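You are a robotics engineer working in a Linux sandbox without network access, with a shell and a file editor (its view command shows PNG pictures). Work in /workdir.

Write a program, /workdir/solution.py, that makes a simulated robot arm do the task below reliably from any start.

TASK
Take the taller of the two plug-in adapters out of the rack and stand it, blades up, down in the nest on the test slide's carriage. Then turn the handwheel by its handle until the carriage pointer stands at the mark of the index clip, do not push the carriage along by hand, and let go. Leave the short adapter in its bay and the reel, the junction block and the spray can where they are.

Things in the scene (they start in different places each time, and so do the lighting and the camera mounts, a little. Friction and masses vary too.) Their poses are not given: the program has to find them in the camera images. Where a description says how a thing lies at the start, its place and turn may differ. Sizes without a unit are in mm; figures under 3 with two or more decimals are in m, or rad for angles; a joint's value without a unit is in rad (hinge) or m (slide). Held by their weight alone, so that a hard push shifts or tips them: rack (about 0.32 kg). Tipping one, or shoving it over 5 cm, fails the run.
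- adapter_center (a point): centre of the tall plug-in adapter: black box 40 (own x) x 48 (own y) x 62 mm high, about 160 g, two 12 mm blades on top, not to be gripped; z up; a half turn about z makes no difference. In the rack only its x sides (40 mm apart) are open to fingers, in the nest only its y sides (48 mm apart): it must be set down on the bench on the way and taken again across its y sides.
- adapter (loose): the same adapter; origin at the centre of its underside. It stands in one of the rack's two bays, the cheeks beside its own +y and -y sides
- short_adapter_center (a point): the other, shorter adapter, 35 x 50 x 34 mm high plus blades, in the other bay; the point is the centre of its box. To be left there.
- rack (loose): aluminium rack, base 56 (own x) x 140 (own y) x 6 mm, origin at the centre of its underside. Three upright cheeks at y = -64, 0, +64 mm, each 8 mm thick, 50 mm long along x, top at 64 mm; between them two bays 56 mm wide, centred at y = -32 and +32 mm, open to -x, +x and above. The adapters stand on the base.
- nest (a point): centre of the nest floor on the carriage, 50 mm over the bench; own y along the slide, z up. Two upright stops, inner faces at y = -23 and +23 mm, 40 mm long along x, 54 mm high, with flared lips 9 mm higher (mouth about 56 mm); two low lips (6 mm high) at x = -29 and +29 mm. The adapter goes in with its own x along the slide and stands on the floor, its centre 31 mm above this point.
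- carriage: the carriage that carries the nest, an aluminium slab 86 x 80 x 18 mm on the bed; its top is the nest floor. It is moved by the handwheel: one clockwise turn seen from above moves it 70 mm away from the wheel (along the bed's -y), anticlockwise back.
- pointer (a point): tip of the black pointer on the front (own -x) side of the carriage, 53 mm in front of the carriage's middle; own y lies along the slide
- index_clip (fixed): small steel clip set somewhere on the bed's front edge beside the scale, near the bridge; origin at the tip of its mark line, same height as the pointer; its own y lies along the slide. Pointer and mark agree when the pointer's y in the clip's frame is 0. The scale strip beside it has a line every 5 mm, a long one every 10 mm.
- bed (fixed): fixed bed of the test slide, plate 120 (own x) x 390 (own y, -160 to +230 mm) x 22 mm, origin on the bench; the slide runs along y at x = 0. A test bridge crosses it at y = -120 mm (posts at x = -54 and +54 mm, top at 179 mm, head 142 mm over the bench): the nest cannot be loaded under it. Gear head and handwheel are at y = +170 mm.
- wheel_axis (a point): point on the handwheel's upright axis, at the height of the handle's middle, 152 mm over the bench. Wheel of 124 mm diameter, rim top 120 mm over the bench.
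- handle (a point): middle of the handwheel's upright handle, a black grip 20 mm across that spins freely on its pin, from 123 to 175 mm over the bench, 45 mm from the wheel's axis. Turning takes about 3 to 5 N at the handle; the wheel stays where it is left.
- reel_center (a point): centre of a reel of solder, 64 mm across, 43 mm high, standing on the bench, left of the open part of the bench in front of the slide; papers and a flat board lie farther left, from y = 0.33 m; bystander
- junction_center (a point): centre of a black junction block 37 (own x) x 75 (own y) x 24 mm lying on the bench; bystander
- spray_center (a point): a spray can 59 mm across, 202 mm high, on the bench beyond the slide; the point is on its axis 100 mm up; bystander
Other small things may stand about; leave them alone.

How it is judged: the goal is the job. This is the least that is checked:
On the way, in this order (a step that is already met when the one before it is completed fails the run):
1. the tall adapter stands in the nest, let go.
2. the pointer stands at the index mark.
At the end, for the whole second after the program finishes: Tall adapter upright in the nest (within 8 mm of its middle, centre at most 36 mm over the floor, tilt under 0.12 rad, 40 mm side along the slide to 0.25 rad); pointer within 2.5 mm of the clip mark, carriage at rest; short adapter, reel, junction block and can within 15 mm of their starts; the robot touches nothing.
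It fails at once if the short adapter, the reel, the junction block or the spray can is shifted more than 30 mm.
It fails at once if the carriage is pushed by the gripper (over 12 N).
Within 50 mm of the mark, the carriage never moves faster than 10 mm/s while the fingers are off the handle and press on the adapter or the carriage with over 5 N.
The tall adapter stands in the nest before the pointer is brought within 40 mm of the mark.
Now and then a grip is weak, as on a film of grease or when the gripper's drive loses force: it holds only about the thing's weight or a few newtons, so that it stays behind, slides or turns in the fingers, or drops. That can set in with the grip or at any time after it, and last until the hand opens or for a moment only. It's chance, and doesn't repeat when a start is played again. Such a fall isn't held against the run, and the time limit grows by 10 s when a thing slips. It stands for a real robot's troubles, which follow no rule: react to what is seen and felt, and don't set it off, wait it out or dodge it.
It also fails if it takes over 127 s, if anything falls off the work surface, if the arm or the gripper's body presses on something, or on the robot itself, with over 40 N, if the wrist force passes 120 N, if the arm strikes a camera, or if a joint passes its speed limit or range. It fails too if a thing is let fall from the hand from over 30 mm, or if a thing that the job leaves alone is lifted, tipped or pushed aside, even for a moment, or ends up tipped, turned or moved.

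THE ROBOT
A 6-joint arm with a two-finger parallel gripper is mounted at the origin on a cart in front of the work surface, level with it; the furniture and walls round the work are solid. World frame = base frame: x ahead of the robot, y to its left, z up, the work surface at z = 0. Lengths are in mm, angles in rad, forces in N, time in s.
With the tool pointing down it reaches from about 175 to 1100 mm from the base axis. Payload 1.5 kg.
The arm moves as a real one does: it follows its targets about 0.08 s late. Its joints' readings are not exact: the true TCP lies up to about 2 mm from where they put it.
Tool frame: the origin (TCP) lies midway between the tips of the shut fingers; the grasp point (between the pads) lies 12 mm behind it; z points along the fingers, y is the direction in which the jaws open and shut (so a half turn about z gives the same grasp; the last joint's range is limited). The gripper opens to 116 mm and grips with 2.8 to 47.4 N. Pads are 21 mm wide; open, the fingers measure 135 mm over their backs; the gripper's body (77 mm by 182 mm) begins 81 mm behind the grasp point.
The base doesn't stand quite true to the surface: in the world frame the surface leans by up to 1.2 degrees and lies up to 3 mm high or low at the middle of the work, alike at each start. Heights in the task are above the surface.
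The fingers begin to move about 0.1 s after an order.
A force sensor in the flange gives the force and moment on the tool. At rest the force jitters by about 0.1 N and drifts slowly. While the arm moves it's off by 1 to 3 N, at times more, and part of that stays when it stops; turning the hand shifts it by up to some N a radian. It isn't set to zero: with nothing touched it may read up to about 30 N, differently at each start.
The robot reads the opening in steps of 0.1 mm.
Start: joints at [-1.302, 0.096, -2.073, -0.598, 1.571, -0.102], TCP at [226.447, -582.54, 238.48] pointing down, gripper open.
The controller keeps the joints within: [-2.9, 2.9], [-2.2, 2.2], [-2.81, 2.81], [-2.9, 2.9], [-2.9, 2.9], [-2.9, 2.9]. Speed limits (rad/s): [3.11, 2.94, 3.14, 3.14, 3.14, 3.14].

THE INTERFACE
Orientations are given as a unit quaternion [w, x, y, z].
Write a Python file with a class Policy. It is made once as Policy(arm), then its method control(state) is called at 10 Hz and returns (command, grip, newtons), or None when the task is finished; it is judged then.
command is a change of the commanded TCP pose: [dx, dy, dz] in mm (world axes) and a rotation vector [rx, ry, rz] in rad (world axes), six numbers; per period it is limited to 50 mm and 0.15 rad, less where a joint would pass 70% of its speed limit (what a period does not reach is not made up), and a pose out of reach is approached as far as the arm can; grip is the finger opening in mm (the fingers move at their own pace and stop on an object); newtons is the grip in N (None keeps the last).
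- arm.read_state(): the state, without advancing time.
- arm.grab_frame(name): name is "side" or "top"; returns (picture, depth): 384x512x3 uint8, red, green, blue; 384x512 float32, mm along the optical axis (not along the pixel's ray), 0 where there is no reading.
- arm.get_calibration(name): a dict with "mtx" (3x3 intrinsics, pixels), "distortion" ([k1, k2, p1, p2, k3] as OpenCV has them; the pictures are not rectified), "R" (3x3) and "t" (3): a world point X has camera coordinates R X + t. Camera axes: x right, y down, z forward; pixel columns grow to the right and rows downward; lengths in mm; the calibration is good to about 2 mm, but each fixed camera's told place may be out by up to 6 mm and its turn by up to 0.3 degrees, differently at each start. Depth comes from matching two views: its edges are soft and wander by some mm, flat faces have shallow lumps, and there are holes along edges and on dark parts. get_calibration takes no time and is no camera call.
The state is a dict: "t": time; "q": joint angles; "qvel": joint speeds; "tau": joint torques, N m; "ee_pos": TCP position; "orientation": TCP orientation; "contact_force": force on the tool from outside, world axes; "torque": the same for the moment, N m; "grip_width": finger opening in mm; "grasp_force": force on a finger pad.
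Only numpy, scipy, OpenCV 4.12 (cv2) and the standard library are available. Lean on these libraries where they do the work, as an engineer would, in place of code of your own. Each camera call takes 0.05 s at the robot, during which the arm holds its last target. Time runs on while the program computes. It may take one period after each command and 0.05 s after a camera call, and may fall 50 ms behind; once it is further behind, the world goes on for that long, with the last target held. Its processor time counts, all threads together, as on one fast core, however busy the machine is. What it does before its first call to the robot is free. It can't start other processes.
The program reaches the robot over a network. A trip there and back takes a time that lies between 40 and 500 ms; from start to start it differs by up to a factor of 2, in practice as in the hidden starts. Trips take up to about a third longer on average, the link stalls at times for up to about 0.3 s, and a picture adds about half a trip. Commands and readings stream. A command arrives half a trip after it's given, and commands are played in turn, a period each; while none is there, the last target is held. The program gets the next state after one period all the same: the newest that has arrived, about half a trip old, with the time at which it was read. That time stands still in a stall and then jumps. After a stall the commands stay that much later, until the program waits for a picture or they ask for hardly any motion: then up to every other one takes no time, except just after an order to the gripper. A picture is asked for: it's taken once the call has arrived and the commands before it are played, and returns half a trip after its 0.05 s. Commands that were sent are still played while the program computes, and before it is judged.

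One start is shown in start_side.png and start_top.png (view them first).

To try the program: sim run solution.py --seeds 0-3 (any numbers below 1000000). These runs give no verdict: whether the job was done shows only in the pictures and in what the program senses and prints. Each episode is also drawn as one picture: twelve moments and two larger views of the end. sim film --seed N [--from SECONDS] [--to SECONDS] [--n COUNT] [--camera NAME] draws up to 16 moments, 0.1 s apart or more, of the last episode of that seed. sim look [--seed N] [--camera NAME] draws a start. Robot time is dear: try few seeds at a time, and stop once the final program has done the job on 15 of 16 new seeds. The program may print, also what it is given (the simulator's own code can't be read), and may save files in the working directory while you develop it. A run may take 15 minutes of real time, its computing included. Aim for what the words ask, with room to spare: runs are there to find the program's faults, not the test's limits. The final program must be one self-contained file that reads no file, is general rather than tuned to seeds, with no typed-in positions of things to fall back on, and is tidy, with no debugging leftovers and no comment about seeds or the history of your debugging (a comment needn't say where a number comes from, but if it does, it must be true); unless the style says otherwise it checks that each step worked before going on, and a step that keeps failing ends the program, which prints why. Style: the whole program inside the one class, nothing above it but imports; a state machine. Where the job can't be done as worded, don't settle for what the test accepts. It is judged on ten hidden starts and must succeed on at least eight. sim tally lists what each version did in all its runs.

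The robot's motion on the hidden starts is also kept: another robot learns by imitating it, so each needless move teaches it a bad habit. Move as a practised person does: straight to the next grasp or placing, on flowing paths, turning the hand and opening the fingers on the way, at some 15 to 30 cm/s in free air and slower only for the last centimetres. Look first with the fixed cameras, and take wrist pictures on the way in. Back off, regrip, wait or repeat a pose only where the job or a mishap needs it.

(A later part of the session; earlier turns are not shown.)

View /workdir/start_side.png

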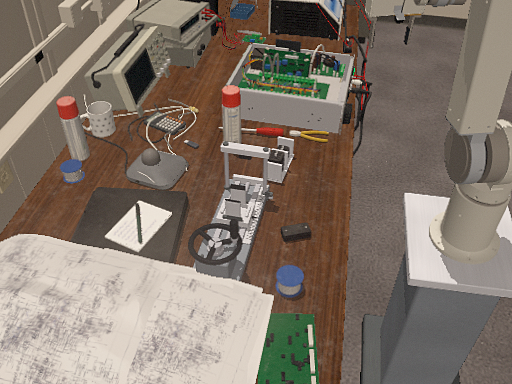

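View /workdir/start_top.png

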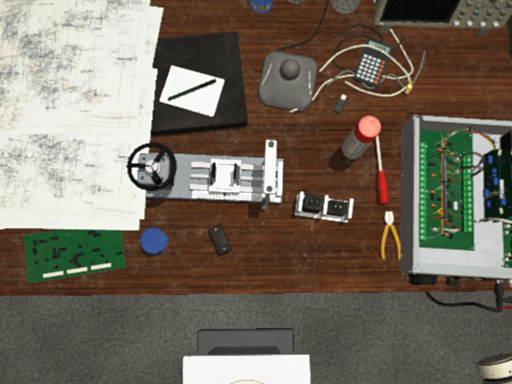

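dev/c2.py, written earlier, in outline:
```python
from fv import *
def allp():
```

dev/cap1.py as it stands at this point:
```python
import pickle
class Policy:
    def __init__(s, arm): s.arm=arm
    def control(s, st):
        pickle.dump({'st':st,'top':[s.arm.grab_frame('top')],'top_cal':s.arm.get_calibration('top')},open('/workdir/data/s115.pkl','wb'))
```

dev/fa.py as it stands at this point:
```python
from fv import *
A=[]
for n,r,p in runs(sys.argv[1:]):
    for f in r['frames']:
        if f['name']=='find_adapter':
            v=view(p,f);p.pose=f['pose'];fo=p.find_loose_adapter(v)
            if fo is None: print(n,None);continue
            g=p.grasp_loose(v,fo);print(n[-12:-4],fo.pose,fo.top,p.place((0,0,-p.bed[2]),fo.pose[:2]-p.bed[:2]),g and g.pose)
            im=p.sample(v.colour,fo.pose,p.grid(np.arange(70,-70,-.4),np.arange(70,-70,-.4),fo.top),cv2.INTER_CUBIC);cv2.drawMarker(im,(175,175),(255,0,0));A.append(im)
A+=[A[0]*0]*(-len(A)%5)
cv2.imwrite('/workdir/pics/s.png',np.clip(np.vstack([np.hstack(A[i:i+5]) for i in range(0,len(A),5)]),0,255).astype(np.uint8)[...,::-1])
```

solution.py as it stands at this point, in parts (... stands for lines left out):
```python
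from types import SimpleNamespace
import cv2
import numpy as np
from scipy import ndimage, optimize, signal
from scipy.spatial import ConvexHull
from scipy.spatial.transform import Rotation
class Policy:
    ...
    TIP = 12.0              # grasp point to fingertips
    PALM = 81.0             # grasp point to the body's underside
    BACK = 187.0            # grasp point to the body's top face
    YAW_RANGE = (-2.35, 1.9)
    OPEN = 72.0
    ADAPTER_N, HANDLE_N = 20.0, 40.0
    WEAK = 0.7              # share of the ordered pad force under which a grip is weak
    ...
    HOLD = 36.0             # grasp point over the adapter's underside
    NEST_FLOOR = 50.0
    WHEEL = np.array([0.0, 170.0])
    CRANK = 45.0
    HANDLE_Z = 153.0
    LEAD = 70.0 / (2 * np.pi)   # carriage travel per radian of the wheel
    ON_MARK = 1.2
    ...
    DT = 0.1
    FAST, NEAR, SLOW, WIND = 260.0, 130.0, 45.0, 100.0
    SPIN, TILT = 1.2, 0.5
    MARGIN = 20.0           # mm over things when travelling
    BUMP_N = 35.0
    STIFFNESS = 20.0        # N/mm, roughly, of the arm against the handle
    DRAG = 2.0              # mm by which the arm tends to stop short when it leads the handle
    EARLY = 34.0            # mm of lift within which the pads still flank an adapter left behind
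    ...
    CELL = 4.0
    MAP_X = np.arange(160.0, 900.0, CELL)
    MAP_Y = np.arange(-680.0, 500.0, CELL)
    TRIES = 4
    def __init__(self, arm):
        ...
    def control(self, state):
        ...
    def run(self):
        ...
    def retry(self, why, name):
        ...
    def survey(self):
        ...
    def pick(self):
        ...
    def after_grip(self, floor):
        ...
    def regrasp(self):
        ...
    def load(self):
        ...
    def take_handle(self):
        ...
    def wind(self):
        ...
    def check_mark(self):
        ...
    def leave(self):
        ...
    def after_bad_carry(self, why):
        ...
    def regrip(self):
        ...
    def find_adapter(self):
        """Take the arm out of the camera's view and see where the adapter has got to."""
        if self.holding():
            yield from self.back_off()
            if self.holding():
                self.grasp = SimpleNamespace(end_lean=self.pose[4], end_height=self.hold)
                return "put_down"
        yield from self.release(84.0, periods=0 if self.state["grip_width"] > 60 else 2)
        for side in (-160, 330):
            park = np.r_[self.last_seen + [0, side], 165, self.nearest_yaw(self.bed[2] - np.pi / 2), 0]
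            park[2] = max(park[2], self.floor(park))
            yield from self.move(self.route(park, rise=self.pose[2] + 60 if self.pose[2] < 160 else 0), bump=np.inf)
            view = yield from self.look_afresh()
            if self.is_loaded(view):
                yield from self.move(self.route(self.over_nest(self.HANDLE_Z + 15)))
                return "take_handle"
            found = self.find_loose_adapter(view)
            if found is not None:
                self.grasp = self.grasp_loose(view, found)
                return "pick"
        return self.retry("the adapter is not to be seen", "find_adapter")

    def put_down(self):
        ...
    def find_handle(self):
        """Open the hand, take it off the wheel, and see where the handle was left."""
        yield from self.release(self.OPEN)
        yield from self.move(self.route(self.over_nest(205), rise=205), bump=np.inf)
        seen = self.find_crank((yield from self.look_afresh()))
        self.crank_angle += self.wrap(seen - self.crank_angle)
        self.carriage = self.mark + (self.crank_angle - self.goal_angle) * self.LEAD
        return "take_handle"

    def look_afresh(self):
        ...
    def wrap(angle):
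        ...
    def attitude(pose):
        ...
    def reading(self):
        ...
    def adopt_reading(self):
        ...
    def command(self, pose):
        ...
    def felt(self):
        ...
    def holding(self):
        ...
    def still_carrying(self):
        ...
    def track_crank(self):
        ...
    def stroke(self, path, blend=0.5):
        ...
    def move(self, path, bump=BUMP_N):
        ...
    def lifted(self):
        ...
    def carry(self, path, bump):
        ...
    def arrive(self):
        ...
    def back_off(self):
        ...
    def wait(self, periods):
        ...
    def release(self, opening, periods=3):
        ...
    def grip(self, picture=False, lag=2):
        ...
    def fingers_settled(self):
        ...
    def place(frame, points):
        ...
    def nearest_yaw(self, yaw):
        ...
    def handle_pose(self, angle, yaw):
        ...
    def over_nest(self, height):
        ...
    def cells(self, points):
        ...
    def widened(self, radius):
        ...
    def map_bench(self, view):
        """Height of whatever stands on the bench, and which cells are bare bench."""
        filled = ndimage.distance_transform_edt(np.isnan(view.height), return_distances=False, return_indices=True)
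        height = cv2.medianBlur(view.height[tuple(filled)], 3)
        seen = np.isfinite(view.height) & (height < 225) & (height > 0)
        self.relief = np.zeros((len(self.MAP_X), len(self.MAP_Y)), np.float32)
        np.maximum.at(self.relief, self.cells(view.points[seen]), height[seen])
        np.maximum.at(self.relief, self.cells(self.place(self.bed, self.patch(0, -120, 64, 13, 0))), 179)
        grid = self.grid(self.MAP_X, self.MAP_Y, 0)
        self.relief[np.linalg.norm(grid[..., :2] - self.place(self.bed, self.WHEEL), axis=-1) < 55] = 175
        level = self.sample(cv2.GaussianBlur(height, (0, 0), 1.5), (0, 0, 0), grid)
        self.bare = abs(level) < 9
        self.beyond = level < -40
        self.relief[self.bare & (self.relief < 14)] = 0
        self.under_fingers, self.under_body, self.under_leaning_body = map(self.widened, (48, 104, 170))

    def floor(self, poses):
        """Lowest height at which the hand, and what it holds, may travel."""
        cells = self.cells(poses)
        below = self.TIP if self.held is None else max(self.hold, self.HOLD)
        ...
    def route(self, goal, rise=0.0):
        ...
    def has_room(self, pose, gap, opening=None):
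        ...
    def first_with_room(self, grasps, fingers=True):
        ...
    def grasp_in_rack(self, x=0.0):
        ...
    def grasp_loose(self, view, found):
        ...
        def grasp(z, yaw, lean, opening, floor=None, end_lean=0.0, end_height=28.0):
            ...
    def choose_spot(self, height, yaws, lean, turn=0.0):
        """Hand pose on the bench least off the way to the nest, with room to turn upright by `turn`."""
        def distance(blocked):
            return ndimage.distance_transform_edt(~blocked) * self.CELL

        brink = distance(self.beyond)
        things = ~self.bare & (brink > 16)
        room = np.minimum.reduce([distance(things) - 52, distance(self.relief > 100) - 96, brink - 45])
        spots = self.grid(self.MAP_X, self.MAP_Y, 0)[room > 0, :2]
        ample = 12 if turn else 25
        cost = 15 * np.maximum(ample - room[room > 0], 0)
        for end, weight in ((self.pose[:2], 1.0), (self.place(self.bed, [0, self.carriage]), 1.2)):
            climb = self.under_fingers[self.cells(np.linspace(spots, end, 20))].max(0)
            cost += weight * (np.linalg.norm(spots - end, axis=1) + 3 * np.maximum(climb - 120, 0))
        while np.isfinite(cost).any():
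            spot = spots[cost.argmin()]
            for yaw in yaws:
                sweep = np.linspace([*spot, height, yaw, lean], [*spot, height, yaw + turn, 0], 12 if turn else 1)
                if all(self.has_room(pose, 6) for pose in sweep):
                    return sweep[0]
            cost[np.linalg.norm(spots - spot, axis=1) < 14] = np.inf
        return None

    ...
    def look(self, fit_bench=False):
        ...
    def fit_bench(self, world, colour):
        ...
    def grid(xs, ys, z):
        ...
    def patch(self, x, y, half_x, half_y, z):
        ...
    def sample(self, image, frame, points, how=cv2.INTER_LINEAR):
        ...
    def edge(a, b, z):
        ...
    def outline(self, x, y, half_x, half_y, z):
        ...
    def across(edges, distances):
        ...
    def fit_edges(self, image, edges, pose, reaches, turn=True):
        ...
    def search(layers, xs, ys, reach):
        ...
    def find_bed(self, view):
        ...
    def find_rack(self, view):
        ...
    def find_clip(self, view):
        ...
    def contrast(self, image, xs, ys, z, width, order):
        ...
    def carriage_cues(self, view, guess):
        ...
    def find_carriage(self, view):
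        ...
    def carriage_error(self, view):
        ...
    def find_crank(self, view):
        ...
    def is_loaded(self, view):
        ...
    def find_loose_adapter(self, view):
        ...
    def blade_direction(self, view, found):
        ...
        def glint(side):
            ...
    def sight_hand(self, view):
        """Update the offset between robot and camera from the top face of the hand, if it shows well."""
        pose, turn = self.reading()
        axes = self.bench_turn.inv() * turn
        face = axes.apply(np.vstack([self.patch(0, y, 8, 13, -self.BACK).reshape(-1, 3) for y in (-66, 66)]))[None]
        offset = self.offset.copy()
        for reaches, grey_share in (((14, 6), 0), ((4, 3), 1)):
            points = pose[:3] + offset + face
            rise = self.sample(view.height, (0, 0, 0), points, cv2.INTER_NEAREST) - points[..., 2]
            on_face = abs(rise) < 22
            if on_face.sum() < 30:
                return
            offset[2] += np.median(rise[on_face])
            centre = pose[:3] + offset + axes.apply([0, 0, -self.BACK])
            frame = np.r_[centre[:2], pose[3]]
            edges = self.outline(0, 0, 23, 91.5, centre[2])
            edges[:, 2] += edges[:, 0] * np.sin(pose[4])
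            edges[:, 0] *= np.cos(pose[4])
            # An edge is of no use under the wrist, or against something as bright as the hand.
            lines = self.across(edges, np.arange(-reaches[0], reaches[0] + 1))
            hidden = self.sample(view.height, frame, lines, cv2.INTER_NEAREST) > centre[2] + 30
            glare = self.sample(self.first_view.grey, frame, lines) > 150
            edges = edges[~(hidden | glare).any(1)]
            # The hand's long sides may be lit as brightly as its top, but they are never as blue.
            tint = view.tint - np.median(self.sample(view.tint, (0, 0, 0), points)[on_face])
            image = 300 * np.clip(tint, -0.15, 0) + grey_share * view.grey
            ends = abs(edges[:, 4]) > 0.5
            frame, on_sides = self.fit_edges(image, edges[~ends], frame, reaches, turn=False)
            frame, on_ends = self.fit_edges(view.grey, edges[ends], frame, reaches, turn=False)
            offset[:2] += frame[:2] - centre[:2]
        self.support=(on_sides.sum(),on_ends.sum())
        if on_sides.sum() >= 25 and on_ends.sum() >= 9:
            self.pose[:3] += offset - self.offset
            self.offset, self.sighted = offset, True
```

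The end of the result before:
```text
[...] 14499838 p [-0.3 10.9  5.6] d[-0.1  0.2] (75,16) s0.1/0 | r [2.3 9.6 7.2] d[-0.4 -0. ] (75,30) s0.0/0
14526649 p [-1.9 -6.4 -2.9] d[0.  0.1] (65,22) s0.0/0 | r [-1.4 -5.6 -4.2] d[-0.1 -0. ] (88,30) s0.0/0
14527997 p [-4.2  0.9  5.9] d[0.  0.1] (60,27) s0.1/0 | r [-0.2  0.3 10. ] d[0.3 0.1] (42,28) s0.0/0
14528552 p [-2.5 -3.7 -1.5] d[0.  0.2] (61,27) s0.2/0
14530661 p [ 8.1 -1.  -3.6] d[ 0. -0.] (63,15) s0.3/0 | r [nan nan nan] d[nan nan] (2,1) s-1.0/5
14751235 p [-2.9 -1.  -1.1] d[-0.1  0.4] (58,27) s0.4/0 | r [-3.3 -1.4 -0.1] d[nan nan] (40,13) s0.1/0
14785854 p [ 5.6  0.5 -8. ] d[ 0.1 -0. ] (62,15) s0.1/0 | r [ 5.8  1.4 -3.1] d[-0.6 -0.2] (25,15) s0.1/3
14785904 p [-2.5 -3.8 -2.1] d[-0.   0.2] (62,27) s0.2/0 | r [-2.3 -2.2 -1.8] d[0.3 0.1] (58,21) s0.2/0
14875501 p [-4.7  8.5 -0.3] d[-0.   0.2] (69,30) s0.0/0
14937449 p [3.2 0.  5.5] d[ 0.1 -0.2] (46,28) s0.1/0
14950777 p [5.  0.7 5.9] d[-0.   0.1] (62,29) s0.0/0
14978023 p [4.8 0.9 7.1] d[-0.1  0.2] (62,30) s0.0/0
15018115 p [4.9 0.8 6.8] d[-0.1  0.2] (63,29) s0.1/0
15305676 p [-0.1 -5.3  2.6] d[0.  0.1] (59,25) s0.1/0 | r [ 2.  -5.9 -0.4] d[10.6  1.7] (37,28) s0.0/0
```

```bash
cd /workdir && python3 - <<'E'
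s=open('solution.py').read()
s=s.replace('''        self.support=(on_sides.sum(),on_ends.sum())
        if on_sides.sum() >= 25 and on_ends.sum() >= 9:
            self.pose[:3] += offset - self.offset
            self.offset, self.sighted = offset, True
''','''        if on_sides.sum() >= 25 and on_ends.sum() >= 9:
            change = offset - self.offset
            if self.sighted:   # one sighting does not overrule the others
                change = np.clip(change, -4, 4)
            self.pose[:3] += change
            self.offset, self.sighted = self.offset + change, True
''')
s=s.replace('''        seen = self.find_crank((yield from self.look_afresh()))
        self.crank_angle += self.wrap(seen - self.crank_angle)
''','''        view = yield from self.look_afresh()
        self.sight_hand(view)
        self.crank_angle += self.wrap(self.find_crank(view) - self.crank_angle)
''')
open('solution.py','w').write(s)
E
cd dev; cat cap1.py; cat > sp.py <<'E'
from c2 import *
import v17
def every():
    d=pickle.load(open('/workdir/data/s115.pkl','rb'));yield '115',start(d)
    seen=[]
    for n,p in allp():
        if any(np.linalg.norm(p.bed[:2]-b)<1 for b in seen): continue
        seen.append(p.bed[:2]);yield n,p
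if __name__=='__main__':
  A=[]
  for n,p in every():
    g=p.grasp.pose.copy();p.pose=g;p.hold=g[2]-6;p.held=40
    s0=v17.Policy.choose_spot(p,p.hold-1.5,[p.bed[2]],g[4],-np.pi/2)
    t=time.process_time();s=p.choose_spot(p.hold-1.5,[p.bed[2]],g[4],-np.pi/2);t=time.process_time()-t
    br=ndi.distance_transform_edt(~p.beyond)*4;th=~p.bare&(br>16);D=ndi.distance_transform_edt(~th)*4
    nest=p.place(p.bed,[0,p.carriage]);L=lambda s:np.linalg.norm(s[:2]-g[:2])+np.linalg.norm(s[:2]-nest)
    print(n,'old',s0[:2],D[p.cells(s0)].round(),'L%.0f'%L(s0),'new',s[:2],D[p.cells(s)].round(),'L%.0f'%L(s),'lean',g[4],'%.2f'%t)
    im=p.sample(p.first_view.colour,(0,0,0),p.grid(np.arange(160,760,2),np.arange(-420,340,2),0)).astype(np.uint8)[...,::-1].copy()
    m=cv2.resize(th[:150,65:255].astype(np.uint8),None,fx=2,fy=2);cv2.drawContours(im,cv2.findContours(m,1,1)[0],-1,(255,255,0))
    for q,c in((s0,(0,0,255)),(s,(0,255,0))): cv2.circle(im,(int((q[1]+420)/2),int((q[0]-160)/2)),26,c)
    im=im[::-1,::-1].copy();cv2.putText(im,n,(3,14),0,.5,(0,255,0));A.append(im)
  A+=[A[0]*0]*(-len(A)%5)
  cv2.imwrite('/workdir/pics/s.png',np.vstack([np.hstack(A[i:i+5]) for i in range(0,len(A),5)]))
E
python3 sp.py
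```

View /workdir/pics/s.png

```text
import pickle
class Policy:
    def __init__(s, arm): s.arm=arm
    def control(s, st):
        pickle.dump({'st':st,'top':[s.arm.grab_frame('top')],'top_cal':s.arm.get_calibration('top')},open('/workdir/data/s115.pkl','wb'))
115 old [388.   8.] 56.0 L370 new [388.   8.] 56.0 L370 lean 0.0 0.01
cap old [484. -64.] 68.0 L312 new [484. -64.] 68.0 L312 lean 0.0 0.01
cap old [524.  40.] 64.0 L330 new [524.  40.] 64.0 L330 lean 0.0 0.01
cap old [456. 112.] 66.0 L415 new [456. 112.] 66.0 L415 lean 0.0 0.01
cap old [480.  80.] 64.0 L493 new [480.  80.] 64.0 L493 lean 0.0 0.01
cap old [512. -20.] 71.0 L320 new [512. -20.] 71.0 L320 lean 0.0 0.01
cap old [500. -44.] 64.0 L237 new [500. -44.] 64.0 L237 lean 0.0 0.01
cap old [512.  -8.] 64.0 L322 new [512.  -8.] 64.0 L322 lean 0.0 0.01
cap old [468.  76.] 64.0 L416 new [468.  76.] 64.0 L416 lean 0.0 0.01
cap old [472.  60.] 59.0 L323 new [472.  60.] 59.0 L323 lean 0.0 0.01
cap old [400. -72.] 66.0 L347 new [400. -72.] 66.0 L347 lean 0.0 0.01
cap old [460. 124.] 65.0 L370 new [460. 124.] 65.0 L370 lean 0.0 0.01
cap old [448. -48.] 56.0 L283 new [448. -48.] 56.0 L283 lean 0.0 0.01
cap old [516. -20.] 64.0 L302 new [516. -20.] 64.0 L302 lean 0.0 0.01
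cap old [ 440. -120.] 67.0 L365 new [ 440. -120.] 67.0 L365 lean 0.0 0.01
cap old [364. -68.] 67.0 L413 new [364. -68.] 67.0 L413 lean 0.0 0.01
cap old [476. -96.] 64.0 L243 new [476. -96.] 64.0 L243 lean -0.2 0.01
cap old [384.  64.] 65.0 L434 new [384.  64.] 65.0 L434 lean 0.0 0.01
cap old [500.  80.] 64.0 L474 new [500.  80.] 64.0 L474 lean 0.0 0.01
cap old [420. -88.] 76.0 L370 new [420. -88.] 76.0 L370 lean 0.0 0.01
cap old [ 456. -116.] 79.0 L331 new [ 456. -116.] 79.0 L331 lean 0.0 0.01
14181144 old [420. -48.] 64.0 L311 new [420. -48.] 64.0 L311 lean 0.0 0.01
14181160 old [ 476. -228.] 64.0 L343 new [ 476. -228.] 64.0 L343 lean 0.0 0.01
14227475 old [ 424. -108.] 65.0 L324 new [ 424. -108.] 65.0 L324 lean 0.0 0.01
14267714 old [540. -36.] 64.0 L285 new [540. -36.] 64.0 L285 lean 0.0 0.01
14317891 old [432. -56.] 67.0 L287 new [432. -56.] 67.0 L287 lean -0.5 0.02
14499809 old [468. -68.] 64.0 L226 new [468. -68.] 64.0 L226 lean 0.35 0.01
14499810 old [548. -68.] 65.0 L280 new [548. -68.] 65.0 L280 lean 0.0 0.01
14499820 old [492.  56.] 68.0 L341 new [492.  56.] 68.0 L341 lean 0.0 0.01
14499838 old [404. -84.] 65.0 L357 new [404. -84.] 65.0 L357 lean 0.0 0.01
14526649 old [472.  20.] 62.0 L294 new [472.  20.] 62.0 L294 lean 0.0 0.01
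14527997 old [520. -20.] 65.0 L245 new [520. -20.] 65.0 L245 lean 0.0 0.01
14528552 old [380. 104.] 64.0 L497 new [380. 104.] 64.0 L497 lean -0.5 0.01
14530661 old [532. -36.] 64.0 L286 new [532. -36.] 64.0 L286 lean 0.65 0.01
15305676 old [ 532. -124.] 64.0 L348 new [ 532. -124.] 64.0 L348 lean 0.0 0.01
```

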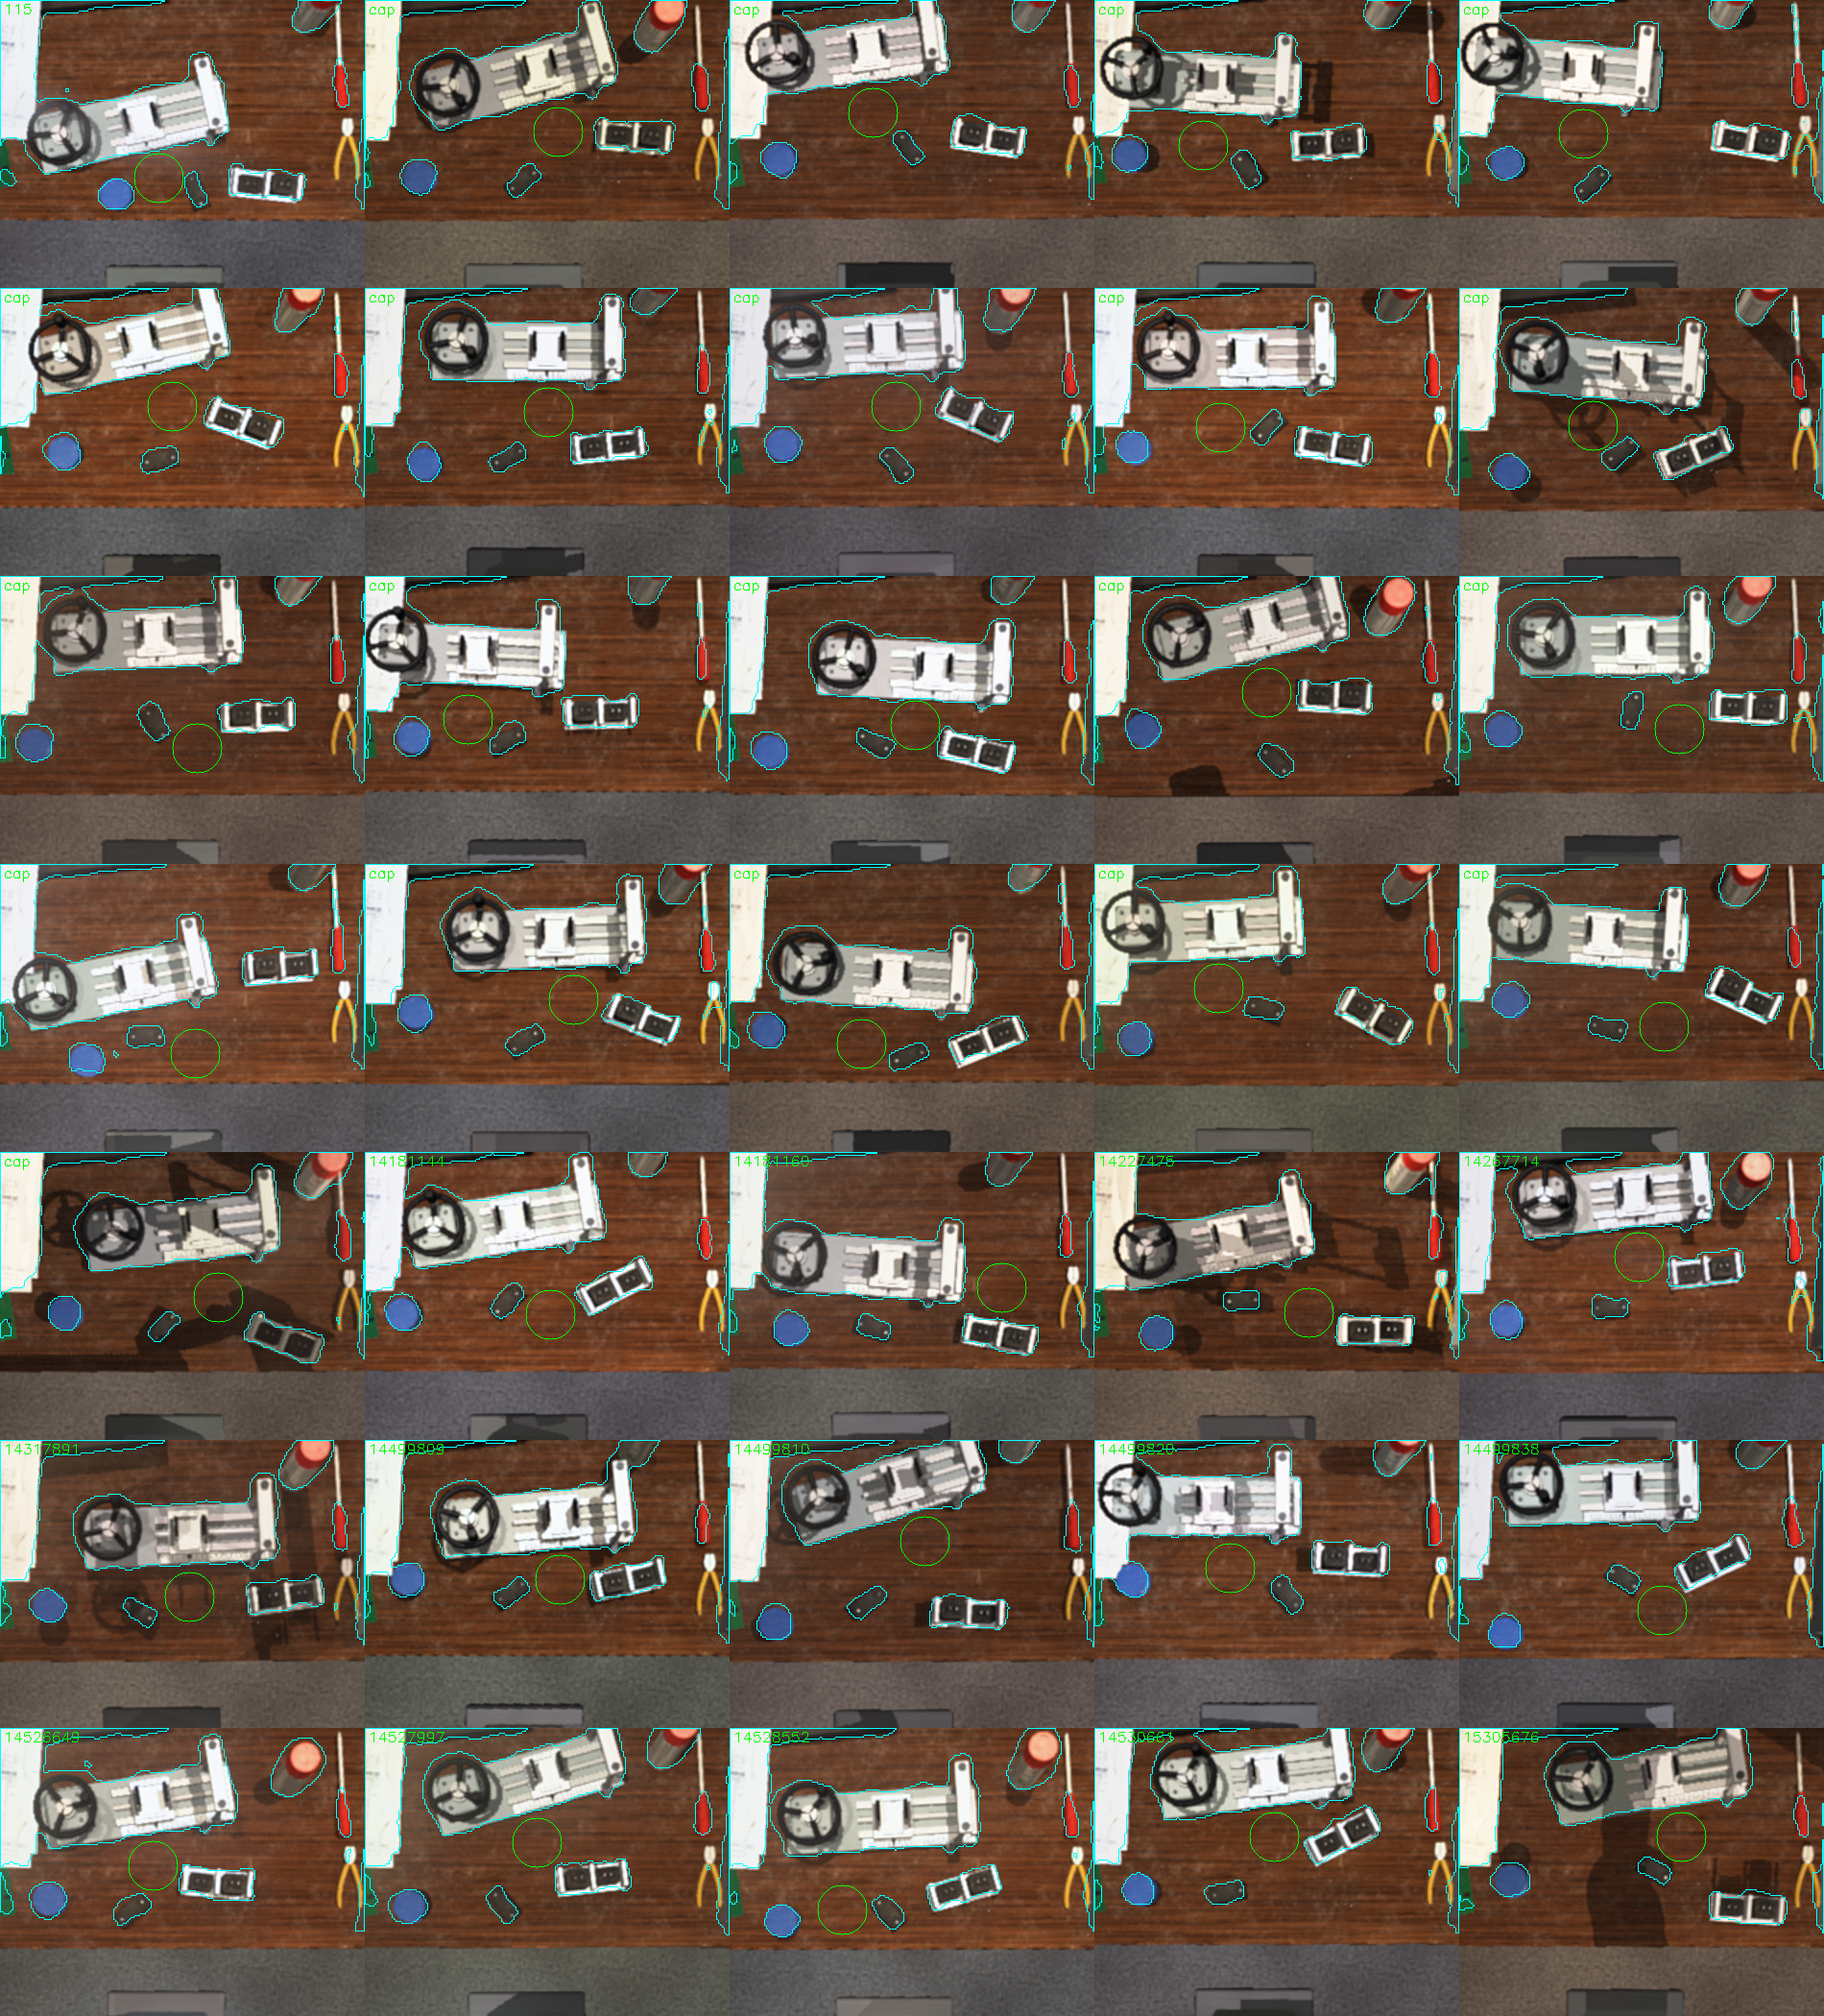

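```bash
cd /workdir/dev; cat > z.py <<'E'
from sp import *
n,p=next(every());v=p.first_view
g=p.grasp.pose.copy();p.pose=g;p.hold=g[2]-6;p.held=40
s=p.choose_spot(p.hold-1.5,[p.bed[2]],g[4],-np.pi/2);print(g,s)
path=p.route(s+[0,0,16,0,0])+[(s,45)];T=p.stroke(path);print(np.c_[T,p.relief[p.cells(T)],p.under_fingers[p.cells(T)]])
G=p.grid(np.arange(470,290,-.3),np.arange(120,-140,-.3),0)
im=p.sample(v.colour,(0,0,0),G+[0,0,20]).astype(np.uint8)[...,::-1].copy()
h=p.sample(v.height,(0,0,0),G+[0,0,20],cv2.INTER_NEAREST);hh=cv2.applyColorMap(np.clip(np.nan_to_num(h)*4+20,0,255).astype(np.uint8),cv2.COLORMAP_TURBO);hh[np.isnan(h)]=0
r=cv2.applyColorMap(np.clip(p.relief[p.cells(G)]*4+20,0,255).astype(np.uint8),cv2.COLORMAP_TURBO)
b=np.dstack([p.bare[p.cells(G)]*200]*3).astype(np.uint8)
for a in(im,hh,r,b):
    cv2.circle(a,(int((120-s[1])/.3),int((470-s[0])/.3)),int(52/.3),(0,255,0))
    for q in T: cv2.circle(a,(int((120-q[1])/.3),int((470-q[0])/.3)),3,(0,255,0))
cv2.imwrite('/workdir/pics/s.png',np.vstack([np.hstack([im,hh]),np.hstack([r,b])]))
E
python3 z.py; cd ..; sim film --seed 115 --from 9.0 --to 12.0 --n 16 --camera side
```

View /workdir/pics/s.png

```text
[ 368.67 -242.07   42.     -1.68    0.  ] [388.     8.    34.5    0.23   0.  ]
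[[ 368.67 -242.07   42.77   -1.68    0.     67.43   69.25]
 [ 368.67 -242.07   46.83   -1.68    0.     67.43   69.25]
 [ 368.67 -242.07   55.77   -1.68    0.     67.43   69.25]
 [ 368.67 -242.07   68.01   -1.68    0.     67.43   69.25]
 [ 368.67 -242.07   81.     -1.68    0.     67.43   69.25]
 [ 368.67 -242.07   94.     -1.68    0.     67.43   69.25]
 [ 368.69 -241.79  106.77   -1.68    0.     68.3    69.25]
 [ 368.91 -238.9   117.38   -1.66    0.     68.3    69.25]
 [ 369.56 -230.46  123.39   -1.6     0.     67.23   69.25]
 [ 370.62 -216.86  125.14   -1.49    0.     59.68   69.25]
 [ 371.82 -201.29  125.2    -1.37    0.     39.06   69.25]
 [ 373.03 -185.58  124.97   -1.25    0.     40.9    68.95]
 [ 374.25 -169.87  124.49   -1.13    0.     38.62   59.68]
 [ 375.46 -154.17  123.85   -1.01    0.     43.5    54.03]
 [ 376.68 -138.46  123.17   -0.89    0.     11.97   54.03]
 [ 377.89 -122.75  122.5    -0.77    0.      0.     54.03]
 [ 379.11 -107.05  121.83   -0.65    0.      0.     54.03]
 [ 380.32  -91.34  121.16   -0.53    0.      0.     25.89]
 [ 381.53  -75.63  120.49   -0.41    0.      8.51   25.89]
 [ 382.75  -59.93  119.82   -0.29    0.     22.58   25.89]
 [ 383.96  -44.25  119.03   -0.17    0.      0.     25.89]
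 [ 385.13  -29.18  115.78   -0.06    0.      0.     25.89]
 [ 386.15  -15.94  105.28    0.04    0.      0.     23.47]
 [ 386.99   -5.08   86.61    0.13    0.      0.     19.32]
 [ 387.6     2.78   66.52    0.19    0.      0.      0.  ]
 [ 387.91    6.89   52.49    0.22    0.      0.      0.  ]
 [ 388.      7.95   44.95    0.23    0.      0.      0.  ]
 [ 388.      8.     40.31    0.23    0.      0.      0.  ]
 [ 388.      8.     36.83    0.23    0.      0.      0.  ]
 [ 388.      8.     34.99    0.23    0.      0.      0.  ]
 [ 388.      8.     34.52    0.23    0.      0.      0.  ]
 [ 388.      8.     34.5     0.23    0.      0.      0.  ]]
picture: /workdir/pics/part_21_115.png
```

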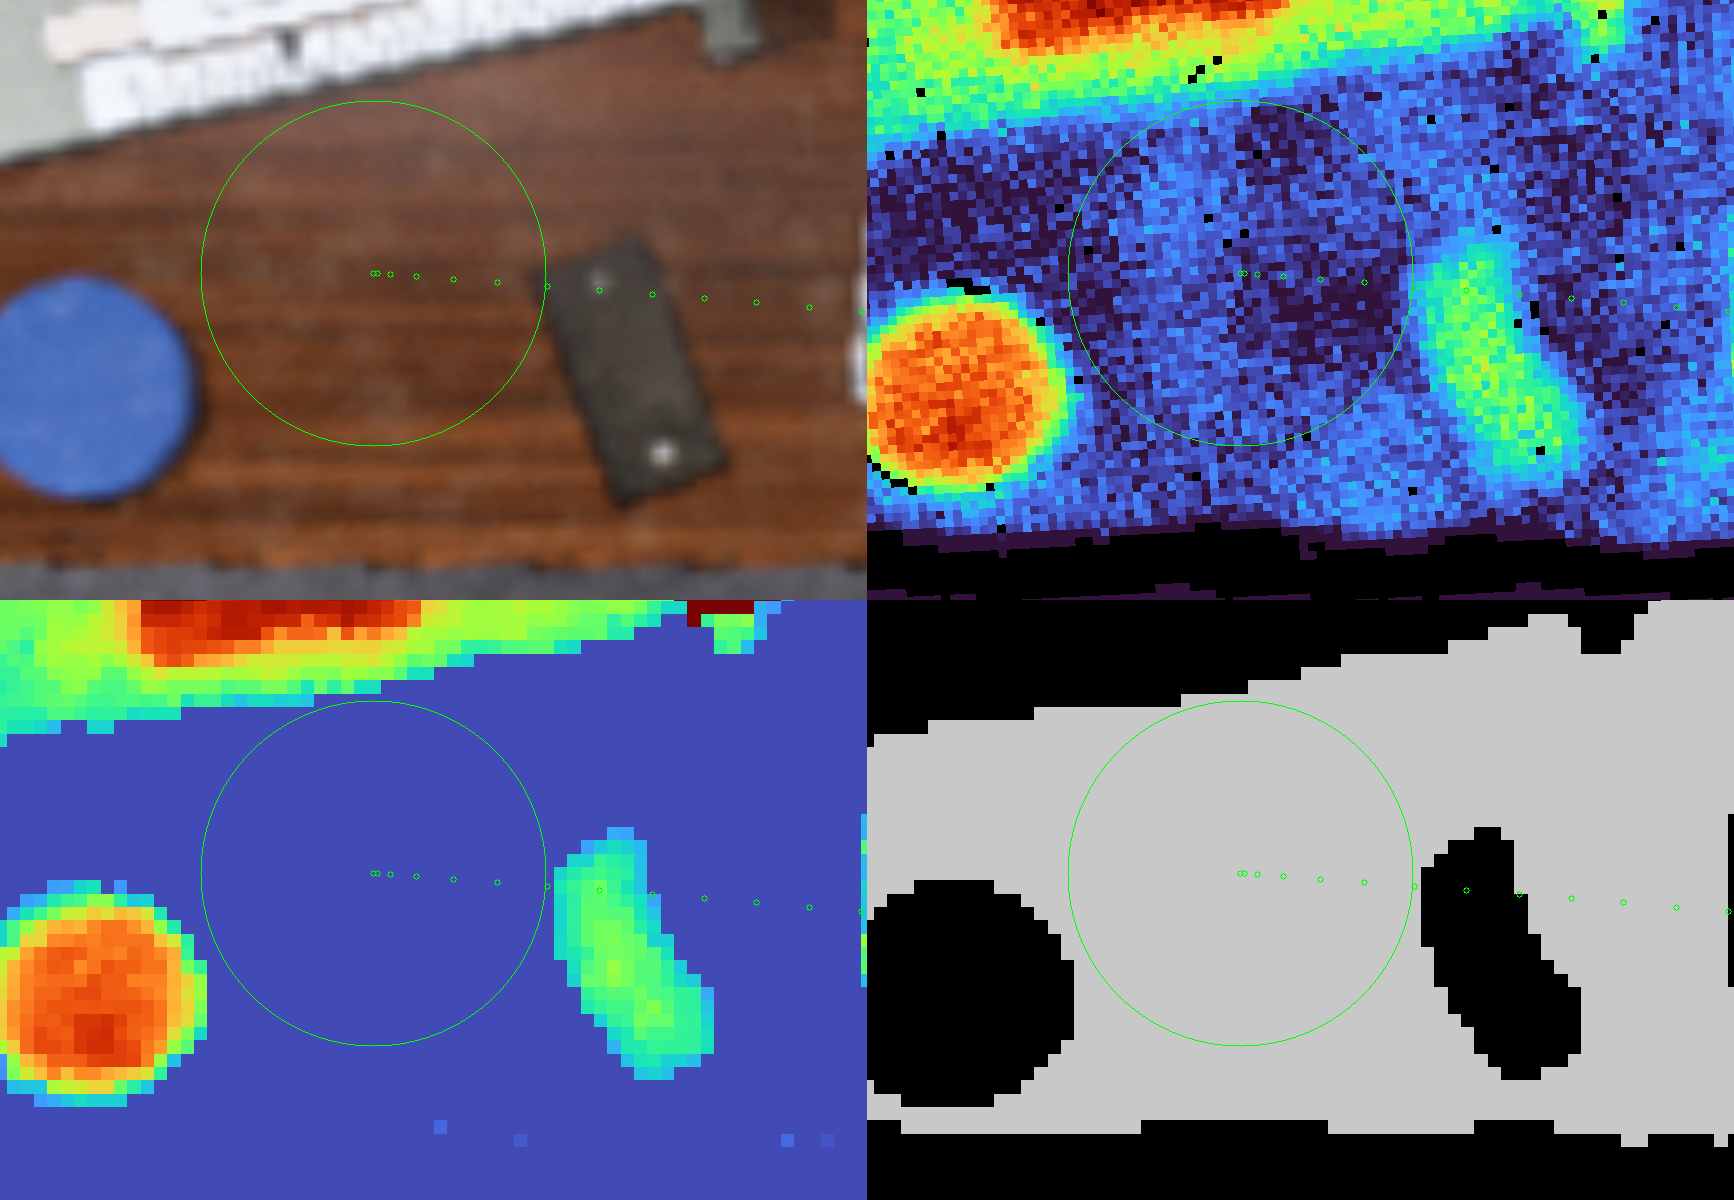

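```bash
cd /workdir && python3 - <<'E'
s=open('solution.py').read()
s=s.replace('''        self.relief[self.bare & (self.relief < 14)] = 0
''','''        self.relief[self.bare & (self.relief < 14)] = 0
        # Depth rounds off the corners of low things; their colour restores them.
        nearby, tint = self.widened(12), self.sample(view.tint, (0, 0, 0), grid + [0, 0, 15])
        corners = (nearby > 14) & (nearby < 35) & (tint > 0.5 * np.median(tint[self.bare]))
        self.relief[corners] = nearby[corners]
        self.bare &= ~corners
''')
s=s.replace("distance(things) - 52,","distance(things) - 59,").replace("ample = 12 if turn else 25","ample = 9 if turn else 20")
open('solution.py','w').write(s)
E
cd dev; python3 sp.py
```

View /workdir/pics/s.png

```text
115 old [356.   4.] 52.0 L397 new [ 472. -220.] 68.0 L370 lean 0.0 0.01
cap old [484. -64.] 66.0 L312 new [480. -72.] 68.0 L310 lean 0.0 0.01
cap old [516.  48.] 66.0 L344 new [512.  56.] 68.0 L356 lean 0.0 0.01
cap old [456. 112.] 66.0 L415 new [452. 116.] 68.0 L423 lean 0.0 0.01
cap old [476.  76.] 64.0 L493 new [472.  80.] 68.0 L501 lean 0.0 0.01
cap old [512. -20.] 71.0 L320 new [516. -20.] 68.0 L318 lean 0.0 0.01
cap old [496. -44.] 65.0 L238 new [492. -36.] 69.0 L246 lean 0.0 0.01
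cap old [512.  -8.] 64.0 L322 new [500. -24.] 68.0 L319 lean 0.0 0.01
cap old [468.  76.] 64.0 L416 new [468.  80.] 68.0 L421 lean 0.0 0.01
cap old [444.  96.] 64.0 L394 new [448. 100.] 70.0 L399 lean 0.0 0.01
cap old [484. -56.] 57.0 L263 new [392. -76.] 68.0 L358 lean 0.0 0.01
cap old [460. 128.] 65.0 L375 new [460. 132.] 68.0 L379 lean 0.0 0.01
cap old [444. -48.] 54.0 L285 new [364. 124.] 68.0 L612 lean 0.0 0.01
cap old [516. -20.] 64.0 L302 new [508. -16.] 68.0 L313 lean 0.0 0.01
cap old [ 440. -120.] 67.0 L365 new [ 444. -112.] 74.0 L365 lean 0.0 0.01
cap old [364. -68.] 67.0 L413 new [368. -88.] 86.0 L408 lean 0.0 0.01
cap old [476. -96.] 64.0 L243 new [472. -92.] 68.0 L248 lean -0.2 0.01
cap old [384.  64.] 65.0 L434 new [384.  68.] 68.0 L440 lean 0.0 0.01
cap old [ 392. -100.] 66.0 L447 new [ 388. -100.] 68.0 L451 lean 0.0 0.01
cap old [420. -88.] 76.0 L370 new [420. -88.] 76.0 L370 lean 0.0 0.01
cap old [ 456. -116.] 79.0 L331 new [ 460. -116.] 75.0 L330 lean 0.0 0.01
14181144 old [420. -48.] 64.0 L311 new [412. -48.] 69.0 L322 lean 0.0 0.01
14181160 old [ 476. -228.] 64.0 L343 new [ 480. -224.] 68.0 L343 lean 0.0 0.01
14227475 old [ 424. -108.] 65.0 L324 new [ 424. -104.] 69.0 L324 lean 0.0 0.01
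14267714 old [532. -36.] 64.0 L292 new [528. -32.] 68.0 L299 lean 0.0 0.01
14317891 old [432. -56.] 64.0 L287 new [428. -64.] 68.0 L283 lean -0.5 0.01
14499809 old [464. -68.] 64.0 L230 new [420. -68.] 68.0 L280 lean 0.35 0.01
14499810 old [540. -64.] 65.0 L280 new [536. -64.] 69.0 L280 lean 0.0 0.01
14499820 old [492.  56.] 64.0 L341 new [488.  48.] 68.0 L339 lean 0.0 0.01
14499838 old [404. -84.] 65.0 L357 new [400. -84.] 68.0 L364 lean 0.0 0.01
14526649 old [472.  20.] 61.0 L294 new [472.  20.] 61.0 L294 lean 0.0 0.01
14527997 old [512. -12.] 65.0 L255 new [508.  -4.] 68.0 L264 lean 0.0 0.01
14528552 old [380. 108.] 64.0 L503 new [380. 112.] 68.0 L509 lean -0.5 0.02
14530661 old [528. -36.] 64.0 L291 new [524. -32.] 68.0 L298 lean 0.65 0.01
15305676 old [ 528. -128.] 64.0 L348 new [ 524. -140.] 70.0 L345 lean 0.0 0.01
```

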